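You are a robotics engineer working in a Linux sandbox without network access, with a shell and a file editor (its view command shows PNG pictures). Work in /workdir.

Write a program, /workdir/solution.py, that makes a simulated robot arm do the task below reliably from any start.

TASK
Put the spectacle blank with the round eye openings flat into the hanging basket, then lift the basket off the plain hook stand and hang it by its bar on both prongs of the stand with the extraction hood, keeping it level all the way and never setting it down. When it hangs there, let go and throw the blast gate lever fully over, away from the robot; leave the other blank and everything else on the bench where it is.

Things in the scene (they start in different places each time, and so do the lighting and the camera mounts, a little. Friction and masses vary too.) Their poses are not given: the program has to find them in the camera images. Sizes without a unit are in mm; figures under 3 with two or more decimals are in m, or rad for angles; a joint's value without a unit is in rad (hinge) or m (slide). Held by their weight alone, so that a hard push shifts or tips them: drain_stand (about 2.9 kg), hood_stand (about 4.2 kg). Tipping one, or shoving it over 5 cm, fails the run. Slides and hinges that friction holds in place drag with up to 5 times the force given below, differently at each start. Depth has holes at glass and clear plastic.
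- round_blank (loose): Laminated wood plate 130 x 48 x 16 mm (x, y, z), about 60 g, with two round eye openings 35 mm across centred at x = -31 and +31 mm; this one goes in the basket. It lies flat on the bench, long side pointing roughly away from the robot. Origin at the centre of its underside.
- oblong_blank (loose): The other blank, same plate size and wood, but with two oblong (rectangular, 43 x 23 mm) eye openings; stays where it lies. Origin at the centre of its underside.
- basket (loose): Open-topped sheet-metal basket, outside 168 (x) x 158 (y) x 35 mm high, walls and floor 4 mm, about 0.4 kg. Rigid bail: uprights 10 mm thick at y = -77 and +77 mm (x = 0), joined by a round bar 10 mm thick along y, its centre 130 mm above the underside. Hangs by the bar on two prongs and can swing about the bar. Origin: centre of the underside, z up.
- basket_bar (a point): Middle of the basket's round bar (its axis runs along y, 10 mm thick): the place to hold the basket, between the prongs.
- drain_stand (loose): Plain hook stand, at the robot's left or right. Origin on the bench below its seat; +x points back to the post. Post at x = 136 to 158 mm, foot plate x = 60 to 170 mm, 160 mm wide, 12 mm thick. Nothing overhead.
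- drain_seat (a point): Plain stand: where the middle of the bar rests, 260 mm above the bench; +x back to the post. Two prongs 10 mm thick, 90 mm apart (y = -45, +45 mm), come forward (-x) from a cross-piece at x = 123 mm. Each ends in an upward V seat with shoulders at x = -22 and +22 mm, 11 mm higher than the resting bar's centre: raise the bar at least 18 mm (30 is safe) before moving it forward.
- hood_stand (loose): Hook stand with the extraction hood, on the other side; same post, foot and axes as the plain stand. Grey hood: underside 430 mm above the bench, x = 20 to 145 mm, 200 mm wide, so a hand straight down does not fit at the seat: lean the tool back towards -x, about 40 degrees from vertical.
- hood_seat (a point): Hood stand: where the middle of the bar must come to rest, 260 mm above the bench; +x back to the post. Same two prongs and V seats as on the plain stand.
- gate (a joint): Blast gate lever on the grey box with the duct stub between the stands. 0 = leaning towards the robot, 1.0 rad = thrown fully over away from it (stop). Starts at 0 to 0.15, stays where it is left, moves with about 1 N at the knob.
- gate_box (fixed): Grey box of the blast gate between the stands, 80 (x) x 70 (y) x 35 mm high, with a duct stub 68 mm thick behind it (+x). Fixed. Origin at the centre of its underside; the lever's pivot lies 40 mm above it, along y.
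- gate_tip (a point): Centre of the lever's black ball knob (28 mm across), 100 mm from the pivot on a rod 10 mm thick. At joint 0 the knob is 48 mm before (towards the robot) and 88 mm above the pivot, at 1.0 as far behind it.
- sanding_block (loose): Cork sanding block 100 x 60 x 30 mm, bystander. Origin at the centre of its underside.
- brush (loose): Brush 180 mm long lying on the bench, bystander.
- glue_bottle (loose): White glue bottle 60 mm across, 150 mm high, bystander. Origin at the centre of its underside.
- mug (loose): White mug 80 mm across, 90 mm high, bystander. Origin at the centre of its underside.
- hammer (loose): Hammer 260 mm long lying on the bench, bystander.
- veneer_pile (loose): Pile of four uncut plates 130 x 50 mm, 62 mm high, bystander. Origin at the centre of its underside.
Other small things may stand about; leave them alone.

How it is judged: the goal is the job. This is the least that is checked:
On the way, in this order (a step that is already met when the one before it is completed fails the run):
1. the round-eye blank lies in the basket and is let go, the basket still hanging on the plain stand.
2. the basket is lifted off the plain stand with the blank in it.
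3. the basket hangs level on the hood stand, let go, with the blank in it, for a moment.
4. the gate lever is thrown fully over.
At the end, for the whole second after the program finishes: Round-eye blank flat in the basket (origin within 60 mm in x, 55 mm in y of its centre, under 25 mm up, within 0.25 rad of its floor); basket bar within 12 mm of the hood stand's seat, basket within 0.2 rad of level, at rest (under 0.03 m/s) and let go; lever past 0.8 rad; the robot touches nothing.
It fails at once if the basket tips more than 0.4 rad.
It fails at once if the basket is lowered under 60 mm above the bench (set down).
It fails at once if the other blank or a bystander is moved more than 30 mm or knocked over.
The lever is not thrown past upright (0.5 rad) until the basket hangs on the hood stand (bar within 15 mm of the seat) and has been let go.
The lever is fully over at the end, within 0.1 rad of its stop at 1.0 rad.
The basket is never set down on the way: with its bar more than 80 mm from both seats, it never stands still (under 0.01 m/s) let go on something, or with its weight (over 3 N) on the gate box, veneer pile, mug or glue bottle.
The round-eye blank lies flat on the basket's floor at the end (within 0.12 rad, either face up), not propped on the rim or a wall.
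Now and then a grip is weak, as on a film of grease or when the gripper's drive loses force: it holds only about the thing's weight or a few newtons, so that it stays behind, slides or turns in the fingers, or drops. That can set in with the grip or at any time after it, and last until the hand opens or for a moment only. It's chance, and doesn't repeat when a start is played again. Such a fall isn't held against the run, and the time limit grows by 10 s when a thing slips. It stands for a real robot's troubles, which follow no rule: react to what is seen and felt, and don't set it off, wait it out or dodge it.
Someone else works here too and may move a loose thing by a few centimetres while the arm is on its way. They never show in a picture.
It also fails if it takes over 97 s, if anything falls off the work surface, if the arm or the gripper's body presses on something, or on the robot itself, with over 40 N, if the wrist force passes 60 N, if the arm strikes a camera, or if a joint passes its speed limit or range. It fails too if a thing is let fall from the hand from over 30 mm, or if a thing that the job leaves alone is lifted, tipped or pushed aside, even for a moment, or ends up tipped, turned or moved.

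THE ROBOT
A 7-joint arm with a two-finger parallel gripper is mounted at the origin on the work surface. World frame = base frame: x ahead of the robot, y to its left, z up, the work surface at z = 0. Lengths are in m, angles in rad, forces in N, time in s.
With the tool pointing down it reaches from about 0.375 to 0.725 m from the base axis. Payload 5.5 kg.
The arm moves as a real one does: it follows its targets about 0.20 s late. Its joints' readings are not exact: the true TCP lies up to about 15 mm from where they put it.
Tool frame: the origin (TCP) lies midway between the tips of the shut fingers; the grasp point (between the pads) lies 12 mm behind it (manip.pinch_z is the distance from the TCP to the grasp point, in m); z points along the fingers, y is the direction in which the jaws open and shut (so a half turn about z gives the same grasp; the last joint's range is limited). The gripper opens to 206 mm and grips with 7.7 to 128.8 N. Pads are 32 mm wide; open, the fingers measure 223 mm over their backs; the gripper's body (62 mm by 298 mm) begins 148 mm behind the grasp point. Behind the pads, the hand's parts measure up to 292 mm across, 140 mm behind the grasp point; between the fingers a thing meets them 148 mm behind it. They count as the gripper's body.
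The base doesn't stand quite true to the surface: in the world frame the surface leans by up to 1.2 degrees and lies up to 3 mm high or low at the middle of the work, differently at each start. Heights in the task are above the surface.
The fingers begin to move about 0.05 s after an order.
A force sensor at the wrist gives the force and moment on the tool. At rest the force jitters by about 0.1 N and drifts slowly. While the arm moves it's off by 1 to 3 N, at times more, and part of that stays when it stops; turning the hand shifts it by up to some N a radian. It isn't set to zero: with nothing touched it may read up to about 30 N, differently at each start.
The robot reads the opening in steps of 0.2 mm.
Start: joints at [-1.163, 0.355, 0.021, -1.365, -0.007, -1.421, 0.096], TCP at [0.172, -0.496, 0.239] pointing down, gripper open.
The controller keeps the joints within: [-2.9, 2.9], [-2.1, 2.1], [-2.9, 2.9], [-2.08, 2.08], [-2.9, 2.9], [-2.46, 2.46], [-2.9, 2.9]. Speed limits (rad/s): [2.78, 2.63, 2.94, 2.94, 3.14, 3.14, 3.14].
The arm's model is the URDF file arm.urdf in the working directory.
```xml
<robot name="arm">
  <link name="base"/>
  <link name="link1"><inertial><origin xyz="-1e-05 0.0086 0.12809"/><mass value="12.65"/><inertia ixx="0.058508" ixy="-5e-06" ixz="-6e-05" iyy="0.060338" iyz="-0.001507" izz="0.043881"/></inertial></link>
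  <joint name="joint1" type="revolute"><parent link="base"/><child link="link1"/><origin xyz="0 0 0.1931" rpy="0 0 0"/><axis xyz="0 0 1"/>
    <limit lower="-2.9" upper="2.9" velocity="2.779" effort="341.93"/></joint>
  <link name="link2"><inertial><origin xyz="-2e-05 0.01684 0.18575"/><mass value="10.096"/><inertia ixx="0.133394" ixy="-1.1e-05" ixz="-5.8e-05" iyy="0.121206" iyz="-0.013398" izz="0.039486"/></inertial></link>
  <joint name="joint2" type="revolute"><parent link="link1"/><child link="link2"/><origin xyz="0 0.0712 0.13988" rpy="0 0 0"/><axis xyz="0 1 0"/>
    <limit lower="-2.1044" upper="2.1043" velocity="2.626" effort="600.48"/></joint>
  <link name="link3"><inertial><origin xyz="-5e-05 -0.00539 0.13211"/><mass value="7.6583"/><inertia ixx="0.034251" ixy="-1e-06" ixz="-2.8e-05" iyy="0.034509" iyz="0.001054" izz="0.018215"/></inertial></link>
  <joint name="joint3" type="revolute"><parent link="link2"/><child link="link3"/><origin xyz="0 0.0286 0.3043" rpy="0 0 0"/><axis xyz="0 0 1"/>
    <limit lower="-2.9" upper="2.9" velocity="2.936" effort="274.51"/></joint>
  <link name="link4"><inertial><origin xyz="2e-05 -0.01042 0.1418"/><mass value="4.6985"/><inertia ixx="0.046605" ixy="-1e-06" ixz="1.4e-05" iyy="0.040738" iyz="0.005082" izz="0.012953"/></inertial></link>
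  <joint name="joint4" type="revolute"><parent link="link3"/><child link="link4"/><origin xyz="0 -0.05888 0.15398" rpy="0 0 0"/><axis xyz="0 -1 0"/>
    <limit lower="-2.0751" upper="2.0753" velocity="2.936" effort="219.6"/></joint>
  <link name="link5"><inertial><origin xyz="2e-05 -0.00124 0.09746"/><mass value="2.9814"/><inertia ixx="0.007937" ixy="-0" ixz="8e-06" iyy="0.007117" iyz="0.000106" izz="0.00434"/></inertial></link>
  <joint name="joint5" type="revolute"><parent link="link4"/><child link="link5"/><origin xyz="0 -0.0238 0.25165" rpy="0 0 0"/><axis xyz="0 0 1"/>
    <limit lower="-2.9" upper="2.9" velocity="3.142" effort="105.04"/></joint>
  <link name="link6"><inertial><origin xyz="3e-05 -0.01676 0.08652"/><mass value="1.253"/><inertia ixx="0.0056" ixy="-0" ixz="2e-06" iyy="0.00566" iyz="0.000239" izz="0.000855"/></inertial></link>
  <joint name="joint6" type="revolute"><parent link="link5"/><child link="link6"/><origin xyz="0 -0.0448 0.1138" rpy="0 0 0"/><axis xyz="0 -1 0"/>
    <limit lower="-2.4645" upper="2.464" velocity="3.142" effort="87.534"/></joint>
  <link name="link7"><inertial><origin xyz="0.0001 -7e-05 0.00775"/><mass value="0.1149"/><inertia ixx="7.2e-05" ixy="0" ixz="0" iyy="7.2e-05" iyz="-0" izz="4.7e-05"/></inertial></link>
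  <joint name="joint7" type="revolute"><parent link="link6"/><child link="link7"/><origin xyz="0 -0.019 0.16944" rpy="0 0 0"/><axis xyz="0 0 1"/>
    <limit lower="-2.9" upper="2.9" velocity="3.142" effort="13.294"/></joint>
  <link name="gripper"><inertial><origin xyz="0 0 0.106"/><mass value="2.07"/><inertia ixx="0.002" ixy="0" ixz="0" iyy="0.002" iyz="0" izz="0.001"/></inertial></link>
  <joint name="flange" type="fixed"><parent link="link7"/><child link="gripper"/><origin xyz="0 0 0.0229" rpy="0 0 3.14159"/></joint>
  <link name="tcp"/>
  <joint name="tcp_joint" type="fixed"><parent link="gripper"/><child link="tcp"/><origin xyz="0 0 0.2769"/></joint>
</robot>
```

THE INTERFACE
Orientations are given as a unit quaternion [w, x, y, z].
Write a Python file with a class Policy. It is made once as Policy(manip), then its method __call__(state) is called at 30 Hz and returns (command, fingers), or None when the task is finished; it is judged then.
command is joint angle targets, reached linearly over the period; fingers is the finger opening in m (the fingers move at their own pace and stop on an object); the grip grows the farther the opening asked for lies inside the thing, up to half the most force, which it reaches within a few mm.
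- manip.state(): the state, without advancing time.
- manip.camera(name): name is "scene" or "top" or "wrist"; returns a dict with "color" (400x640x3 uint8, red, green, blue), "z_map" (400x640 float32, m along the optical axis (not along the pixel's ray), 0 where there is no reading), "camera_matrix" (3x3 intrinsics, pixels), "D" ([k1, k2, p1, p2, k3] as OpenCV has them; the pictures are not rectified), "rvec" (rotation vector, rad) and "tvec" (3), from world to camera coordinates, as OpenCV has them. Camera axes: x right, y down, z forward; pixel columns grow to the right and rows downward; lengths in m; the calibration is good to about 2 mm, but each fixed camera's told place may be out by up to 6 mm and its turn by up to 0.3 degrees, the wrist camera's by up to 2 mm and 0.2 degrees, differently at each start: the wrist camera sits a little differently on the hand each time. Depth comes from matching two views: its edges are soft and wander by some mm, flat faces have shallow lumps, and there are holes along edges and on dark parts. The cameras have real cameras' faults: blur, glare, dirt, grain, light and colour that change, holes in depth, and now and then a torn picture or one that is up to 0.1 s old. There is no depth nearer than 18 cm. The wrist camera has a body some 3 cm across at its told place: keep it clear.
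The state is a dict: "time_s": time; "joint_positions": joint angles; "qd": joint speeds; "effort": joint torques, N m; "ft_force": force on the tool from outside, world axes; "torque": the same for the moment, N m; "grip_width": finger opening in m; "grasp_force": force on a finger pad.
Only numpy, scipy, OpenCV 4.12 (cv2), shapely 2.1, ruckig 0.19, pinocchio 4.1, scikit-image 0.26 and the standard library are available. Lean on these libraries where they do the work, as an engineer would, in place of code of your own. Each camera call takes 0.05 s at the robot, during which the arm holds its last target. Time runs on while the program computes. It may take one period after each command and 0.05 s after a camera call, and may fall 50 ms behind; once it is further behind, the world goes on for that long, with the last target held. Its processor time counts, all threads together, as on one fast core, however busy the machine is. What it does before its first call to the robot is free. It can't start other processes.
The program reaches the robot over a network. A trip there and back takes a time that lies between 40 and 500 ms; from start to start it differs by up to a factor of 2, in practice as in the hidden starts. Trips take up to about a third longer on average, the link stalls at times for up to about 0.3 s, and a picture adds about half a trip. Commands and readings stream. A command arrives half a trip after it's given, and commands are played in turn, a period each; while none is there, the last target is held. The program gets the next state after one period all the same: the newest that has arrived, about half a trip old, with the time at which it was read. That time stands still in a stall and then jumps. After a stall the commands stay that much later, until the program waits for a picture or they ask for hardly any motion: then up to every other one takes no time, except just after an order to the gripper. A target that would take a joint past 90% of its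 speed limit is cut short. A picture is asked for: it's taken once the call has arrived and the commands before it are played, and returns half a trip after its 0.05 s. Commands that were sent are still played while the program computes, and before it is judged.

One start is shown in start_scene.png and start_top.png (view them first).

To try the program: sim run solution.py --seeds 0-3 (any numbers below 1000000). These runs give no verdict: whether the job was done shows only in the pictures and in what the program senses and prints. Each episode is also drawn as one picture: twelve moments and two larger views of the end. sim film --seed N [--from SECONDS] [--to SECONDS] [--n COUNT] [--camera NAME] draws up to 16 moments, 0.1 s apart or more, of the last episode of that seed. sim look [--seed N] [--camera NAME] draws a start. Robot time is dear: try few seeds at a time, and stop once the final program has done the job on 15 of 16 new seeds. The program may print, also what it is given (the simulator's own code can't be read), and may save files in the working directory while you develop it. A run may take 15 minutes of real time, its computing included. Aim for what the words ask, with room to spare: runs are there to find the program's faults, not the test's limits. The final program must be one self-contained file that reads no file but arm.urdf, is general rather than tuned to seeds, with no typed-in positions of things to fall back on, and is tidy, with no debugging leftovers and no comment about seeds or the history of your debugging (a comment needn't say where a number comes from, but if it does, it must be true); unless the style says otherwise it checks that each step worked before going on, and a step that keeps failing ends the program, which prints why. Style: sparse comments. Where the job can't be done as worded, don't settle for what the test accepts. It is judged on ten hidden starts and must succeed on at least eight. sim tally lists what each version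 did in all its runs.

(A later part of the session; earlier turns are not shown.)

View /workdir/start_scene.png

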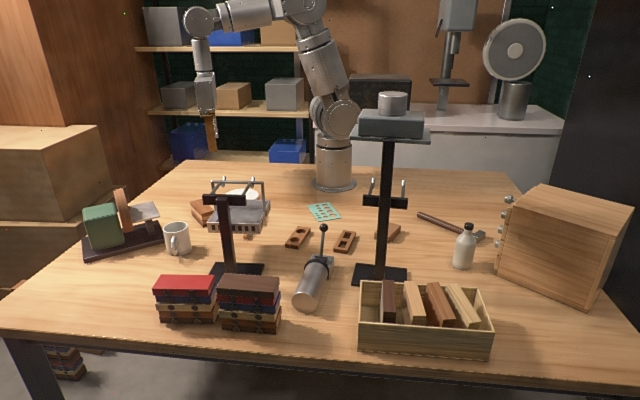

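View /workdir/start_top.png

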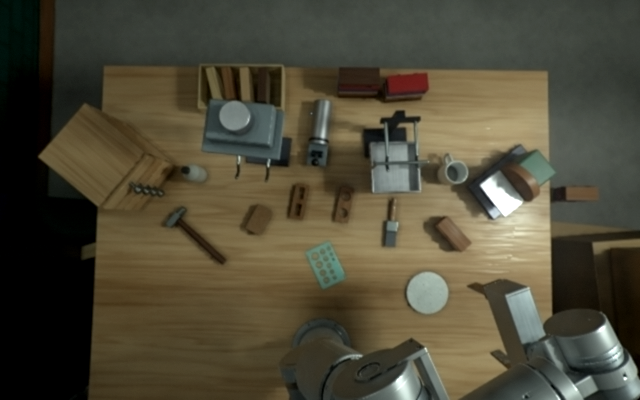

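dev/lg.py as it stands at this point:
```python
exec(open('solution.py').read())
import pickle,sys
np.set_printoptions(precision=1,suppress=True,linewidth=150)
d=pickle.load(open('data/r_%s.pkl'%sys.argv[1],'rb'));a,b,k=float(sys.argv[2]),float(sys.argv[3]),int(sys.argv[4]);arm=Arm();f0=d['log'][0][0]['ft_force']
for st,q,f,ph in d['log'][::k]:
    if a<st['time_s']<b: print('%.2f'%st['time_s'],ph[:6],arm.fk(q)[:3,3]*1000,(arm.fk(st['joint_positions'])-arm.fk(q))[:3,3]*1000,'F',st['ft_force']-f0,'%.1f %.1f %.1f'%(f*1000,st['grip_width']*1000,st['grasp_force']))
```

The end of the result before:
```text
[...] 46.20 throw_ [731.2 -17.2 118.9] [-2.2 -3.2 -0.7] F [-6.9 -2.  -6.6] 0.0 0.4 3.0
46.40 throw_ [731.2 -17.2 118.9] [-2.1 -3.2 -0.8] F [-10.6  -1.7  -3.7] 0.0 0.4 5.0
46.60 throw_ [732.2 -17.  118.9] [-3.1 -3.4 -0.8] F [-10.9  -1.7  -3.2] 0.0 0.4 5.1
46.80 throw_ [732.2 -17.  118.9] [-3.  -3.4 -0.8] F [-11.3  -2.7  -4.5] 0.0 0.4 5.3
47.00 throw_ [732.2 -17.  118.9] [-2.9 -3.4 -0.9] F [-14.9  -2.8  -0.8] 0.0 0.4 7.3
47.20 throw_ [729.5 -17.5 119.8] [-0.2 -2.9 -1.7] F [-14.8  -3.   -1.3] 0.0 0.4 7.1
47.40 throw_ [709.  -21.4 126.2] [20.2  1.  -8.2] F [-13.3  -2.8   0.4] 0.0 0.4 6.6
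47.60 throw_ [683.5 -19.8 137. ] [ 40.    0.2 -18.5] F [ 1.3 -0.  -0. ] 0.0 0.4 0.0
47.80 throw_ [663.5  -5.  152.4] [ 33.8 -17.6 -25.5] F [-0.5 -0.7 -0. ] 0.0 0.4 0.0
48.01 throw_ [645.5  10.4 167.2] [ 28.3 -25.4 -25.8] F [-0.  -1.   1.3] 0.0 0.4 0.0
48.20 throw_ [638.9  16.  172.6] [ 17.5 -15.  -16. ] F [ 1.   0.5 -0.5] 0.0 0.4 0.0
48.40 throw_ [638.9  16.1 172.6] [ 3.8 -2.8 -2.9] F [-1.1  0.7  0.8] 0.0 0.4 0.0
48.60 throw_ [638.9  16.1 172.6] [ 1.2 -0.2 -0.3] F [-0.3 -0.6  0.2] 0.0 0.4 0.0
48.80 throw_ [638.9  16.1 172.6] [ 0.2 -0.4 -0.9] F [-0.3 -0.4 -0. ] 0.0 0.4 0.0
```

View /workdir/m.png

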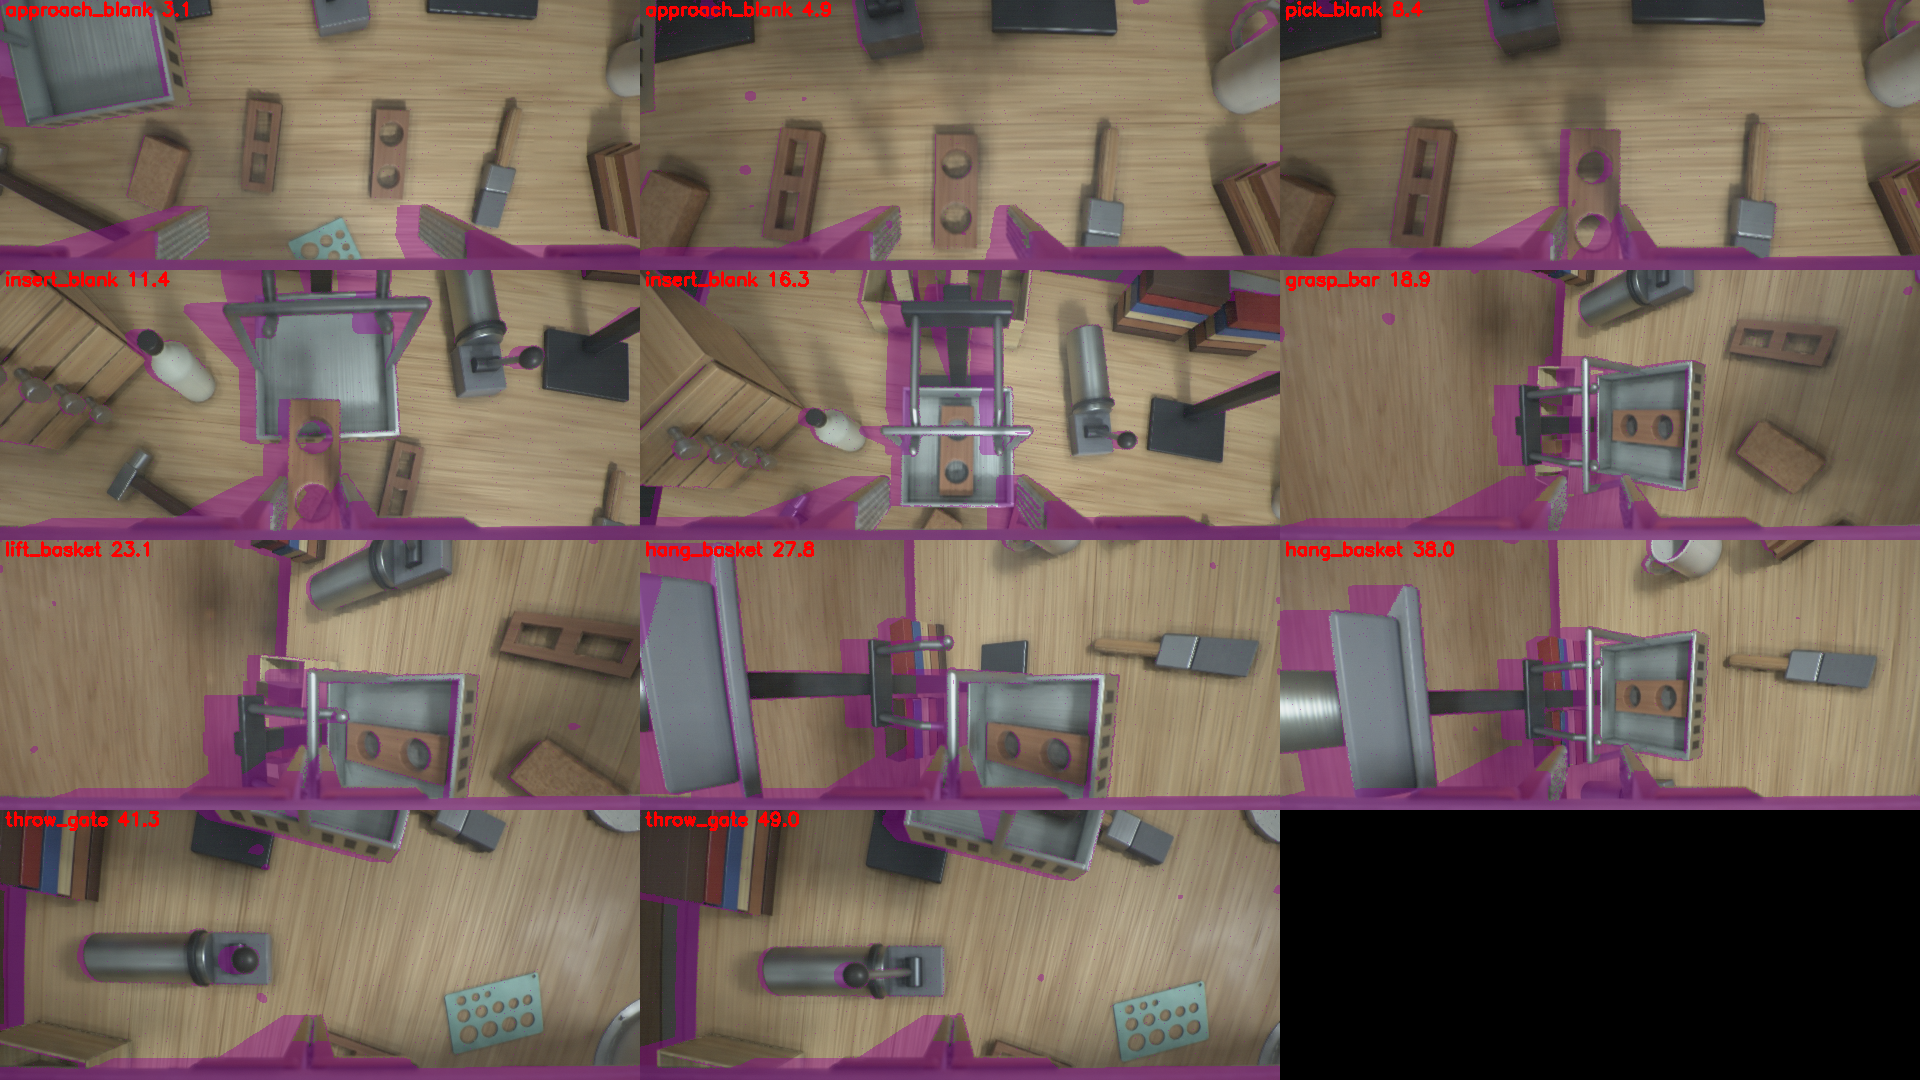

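```bash
cd /workdir; cat > dev/t2.py <<'E'
exec(open('solution.py').read())
import pickle,sys
np.set_printoptions(precision=1,suppress=True,linewidth=170)
def s(T): return np.r_[T[:3,3],Rotation.from_matrix(T[:3,:3]).as_euler('ZYX')]*1000
arm=Arm()
for f in sys.argv[1:]:
  d=pickle.load(open('data/r_%s.pkl'%f,'rb'));B=d['bench'];top=View(d['shots'][0][1]);ah=B@frame((.55,0,0))
  (K,_),=search(top,ah@frame((0,0,.13)),[BAR_MAP,TRAY_MAP],.4,NEAR_YAWS,.005);(H,_),=search(top,ah,[PRONGS_MAP,HOOD_MAP],.4,NEAR_YAWS,.005);D=upright(K,B,0)
  print(f,'bench',s(B))
  for n,k,st,q,ph in d['shots'][1:]:
    v=View(k);h=arm.fk(q);v.drop_fingers(h,st['grip_width']);v.bench=fit_bench(v,B,(0.02, 0.008, 0.004, 0.003, 0.002))
    if ph[:4] in('appr','pick','thro'):continue
    S,sh=(H,HOOD_STAND) if ph[:4]=='hang' else (D,STAND)
    (g,_),=search(v,upright(S,v.bench,0),[PRONGS_MAP],.07,NEAR_YAWS);T,seen=register(v,sh,g,free=(0,1,2,5))
    print('%.1f'%st['time_s'],ph,'seat',s(T@frame((0,0,.26))),'%.2f'%seen,'above bench %.1f'%((inv(v.bench)@T)[2,3]*1000),'eye',apply(inv(h),v.eye)*1000)
    if st['grip_width']<.012: Kb,seen=register(v,BASKET,h@inv(bar_grip())@frame((0,0,-.13)));print('     bar',s(Kb@frame((0,0,.13))),'in hand',s(bar_grip()@inv(h)@Kb@frame((0,0,.13))),seen)
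    else: Kb,seen=register(v,BASKET,upright(S,v.bench,.13) if seen<.15 else T@frame((0,0,.13)));print('     bar',s(Kb@frame((0,0,.13))),seen)
E
python dev/t2.py 770f74 7588d9;  python dev/lg.py 7588d9 21 23.5 4; python dev/lg.py 7588d9 32 37 9
```

```text
770f74 bench [ 0.   0.   8.2  0.  17.1  3.1]
11.4 insert_blank seat [567.4 227.4 259.6 125.4  13.3  -1.4] 0.09 above bench -4.2 eye [  66.9    4.8 -258. ]
     bar [622.2 234.5 262.5 132.3  11.4  -1.7] 0.5842420937840785
16.3 insert_blank seat [622.  233.  261.7 129.5  13.   -2.6] 0.74 above bench -1.6 eye [  66.7    3.8 -257.2]
     bar [622.3 232.9 262.7 129.4   9.2  -3.2] 0.42877134061013156
18.9 grasp_bar seat [623.6 233.1 262.8 129.   14.7  -4.2] 0.60 above bench -1.3 eye [  66.7    3.7 -258. ]
     bar [623.8 232.8 263.7 127.9  11.2  -2.7] 0.6259917920656635
23.1 lift_basket seat [623.2 233.1 262.2 129.6  15.2  -4.5] 0.41 above bench -1.4 eye [  67.     4.1 -257.5]
     bar [626.7 232.8 278.5 129.2  35.5  -4. ] in hand [ 2.7 -0.4 -0.2  0.9 20.8 -1.1] 0.40730643402399125
27.8 hang_basket seat [ 627.8 -226.8  267.   -33.4   17.3   -6.6] 0.22 above bench 3.9 eye [  66.2    3.7 -257.7]
     bar [ 560.2 -154.7  303.8    3.    37.9    2.5] in hand [ 2.8  0.8  0.4  3.8 21.2 -1.8] 0.4193020719738277
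38.0 hang_basket seat [ 627.5 -222.9  262.9  -32.3   17.6   -6.8] 0.44 above bench -0.0 eye [  67.4    4.2 -257.7]
     bar [ 627.3 -228.2  262.6  -34.7   19.3   -6.3] 0.6292257360959651
7588d9 bench [ 0.   0.   7.6  0.   3.2 10.5]
11.4 insert_blank seat [ 573.2 -256.6  261.  -139.1    1.1    8.2] 0.09 above bench -3.4 eye [  66.7    2.5 -258.1]
     bar [ 627.6 -264.3  263.7 -148.5   -1.     8. ] 0.5460741548527808
16.4 insert_blank seat [ 626.9 -265.1  262.8 -148.7    1.2    6.9] 0.74 above bench -1.9 eye [  66.8    3.7 -257.1]
     bar [ 627.1 -265.4  263.9 -148.2   -3.     7.1] 0.42191011235955056
19.0 grasp_bar seat [ 628.  -263.4  262.2 -148.5    0.5    5.8] 0.58 above bench -1.4 eye [  67.3    3.6 -258.1]
     bar [ 627.9 -263.2  262.9 -150.4   -3.5    5.3] 0.6074154852780806
23.3 lift_basket seat [ 628.8 -263.   261.6 -150.4    0.6    5. ] 0.42 above bench -1.6 eye [  67.2    4.2 -257.3]
     bar [ 629.6 -264.   276.3 -147.9    7.8    6.7] in hand [ 1.8 -0.4 -1.6  2.5  7.3  1.6] 0.4083969465648855
29.0 hang_basket seat [643.6 252.8 274.2  63.8  -5.    5.8] 0.24 above bench 3.3 eye [  67.6    3.8 -257.9]
     bar [570.8 309.7 314.7  98.1   9.4  11. ] in hand [ 1.8 -0.7 -0.9  0.5  7.3  1.9] 0.4206652126499455
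39.4 hang_basket seat [643.5 256.6 270.7  63.8  -4.9   5.7] 0.44 above bench -0.3 eye [  67.9    3.6 -257.7]
     bar [643.6 253.8 270.5  62.9  -6.    6. ] 0.6185932388222465
21.02 grasp_ [ 646.  -265.9  247.8] [-9.8  1.8  9.1] F [ 2.7 -1.2  3.3] 50.0 50.0 0.0
21.15 grasp_ [ 646.  -265.9  247.8] [-3.9  0.9  3.2] F [ 3.5 -1.2  3. ] 50.0 50.0 0.0
21.28 grasp_ [ 646.  -265.9  247.8] [-1.1  0.4  0.5] F [ 3.  -0.9  3.1] 50.0 50.0 0.0
21.42 grasp_ [ 646.  -265.9  247.8] [-0.4  0.   0.4] F [ 2.7 -1.   3.4] 0.0 50.0 0.0
21.55 grasp_ [ 646.  -265.9  247.8] [-0.2 -0.1  0.5] F [ 2.4 -0.9  3.3] 0.0 50.0 0.0
21.69 grasp_ [ 646.  -265.9  247.8] [-0.1 -0.1  0.4] F [ 2.7 -1.1  3.3] 0.0 26.3 0.0
21.82 grasp_ [ 646.  -265.9  247.8] [-0.1  0.   0.1] F [ 0.4 -0.6  1.7] 0.0 8.8 64.4
21.96 lift_b [ 646.  -265.9  247.8] [-0.   0.  -0.1] F [-2.  -0.3  5.9] 0.0 8.8 64.4
22.09 lift_b [ 646.  -265.9  249. ] [-0.   0.  -1.3] F [-2.1 -0.4  6. ] 0.0 8.8 64.4
22.15 lift_b [ 646.  -266.   253.9] [-0.1  0.1 -6.2] F [-2.3 -0.3  5.9] 0.0 8.8 64.4
22.36 lift_b [ 646.  -266.   259.2] [  0.1   0.1 -11.4] F [-4.7 -0.5  4.2] 0.0 8.8 64.4
22.49 lift_b [ 646.  -266.   260.7] [  0.4   0.2 -12.8] F [-4.3 -0.6  3.7] 0.0 8.8 64.4
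22.62 lift_b [ 646.  -266.   260.8] [  1.1   0.4 -12.6] F [-5.2 -0.9  4. ] 0.0 8.8 64.4
22.75 lift_b [ 646.  -266.   260.8] [  2.1   0.7 -11.7] F [ 2.3 -1.  -2.6] 0.0 8.8 64.4
22.89 lift_b [ 646.  -266.   260.8] [ 1.5 -1.  -6.3] F [ 3.3 -0.6 -2.2] 0.0 8.8 64.4
23.02 lift_b [ 646.  -266.   260.8] [ 0.7 -1.4 -1.7] F [ 2.4 -1.2 -1.4] 0.0 8.8 64.4
23.44 carry_ [ 646.  -266.   260.9] [-0.2 -0.6 -0.5] F [ 2.7 -1.2 -2.4] 0.0 8.8 64.4
32.29 hang_b [660.1 254.7 261. ] [ 0.2 -0.2  0.3] F [ 1.5 -0.5 -2.2] 0.0 8.8 64.4
32.58 hang_b [660.1 254.7 260. ] [ 0.2 -0.3  1.2] F [ 1.5 -0.4 -2. ] 0.0 8.8 64.4
32.90 hang_b [660.1 254.7 259.7] [ 0.  -0.4  0.1] F [ 1.2 -0.4 -1.9] 0.0 8.8 64.4
33.20 hang_b [660.1 254.7 259. ] [ 0.2 -0.2  1. ] F [ 1.4 -0.5 -1.8] 0.0 8.8 64.4
33.49 hang_b [660.1 254.7 258. ] [ 0.  -0.4  0.8] F [ 1.4 -0.3 -2.1] 0.0 8.8 64.4
33.80 hang_b [660.1 254.7 258. ] [ 0.3 -0.3  0.9] F [ 1.8 -0.6 -1.7] 0.0 8.8 64.4
34.10 hang_b [660.2 254.7 257. ] [ 0.1 -0.5  0.8] F [ 1.3 -0.6 -2.1] 0.0 8.8 64.4
34.39 hang_b [660.2 254.7 257. ] [ 0.3 -0.4  0.8] F [ 1.3 -0.7 -1.9] 0.0 8.8 64.4
34.70 hang_b [660.2 254.7 256. ] [-0.1 -0.   0.8] F [ 1.5 -0.5 -1.9] 0.0 8.8 64.4
35.00 hang_b [660.2 254.7 256. ] [0.  0.1 0.5] F [ 1.4 -0.6 -2.4] 0.0 8.8 64.4
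35.30 hang_b [660.2 254.7 255. ] [-0.1  0.   0.8] F [ 1.4 -0.4 -2.2] 0.0 8.8 64.4
35.59 hang_b [660.2 254.7 255. ] [-0.   0.   0.2] F [ 1.3 -0.9 -2.3] 0.0 8.8 64.4
35.90 hang_b [660.2 254.7 254. ] [-0.1 -0.   0.8] F [ 1.3 -0.7 -2.1] 0.0 8.8 64.4
36.19 hang_b [660.2 254.7 254. ] [-0.  -0.   0.1] F [ 0.4 -0.4 -0.7] 0.0 8.8 64.4
36.50 hang_b [660.2 254.7 254. ] [ 0.2 -0.1  0.1] F [ 1.7 -0.4  3.5] 50.0 15.7 0.0
36.80 hang_b [660.2 254.7 254. ] [ 0.4 -0.2  0.4] F [ 1.5 -0.5  3.5] 50.0 49.7 0.0
```

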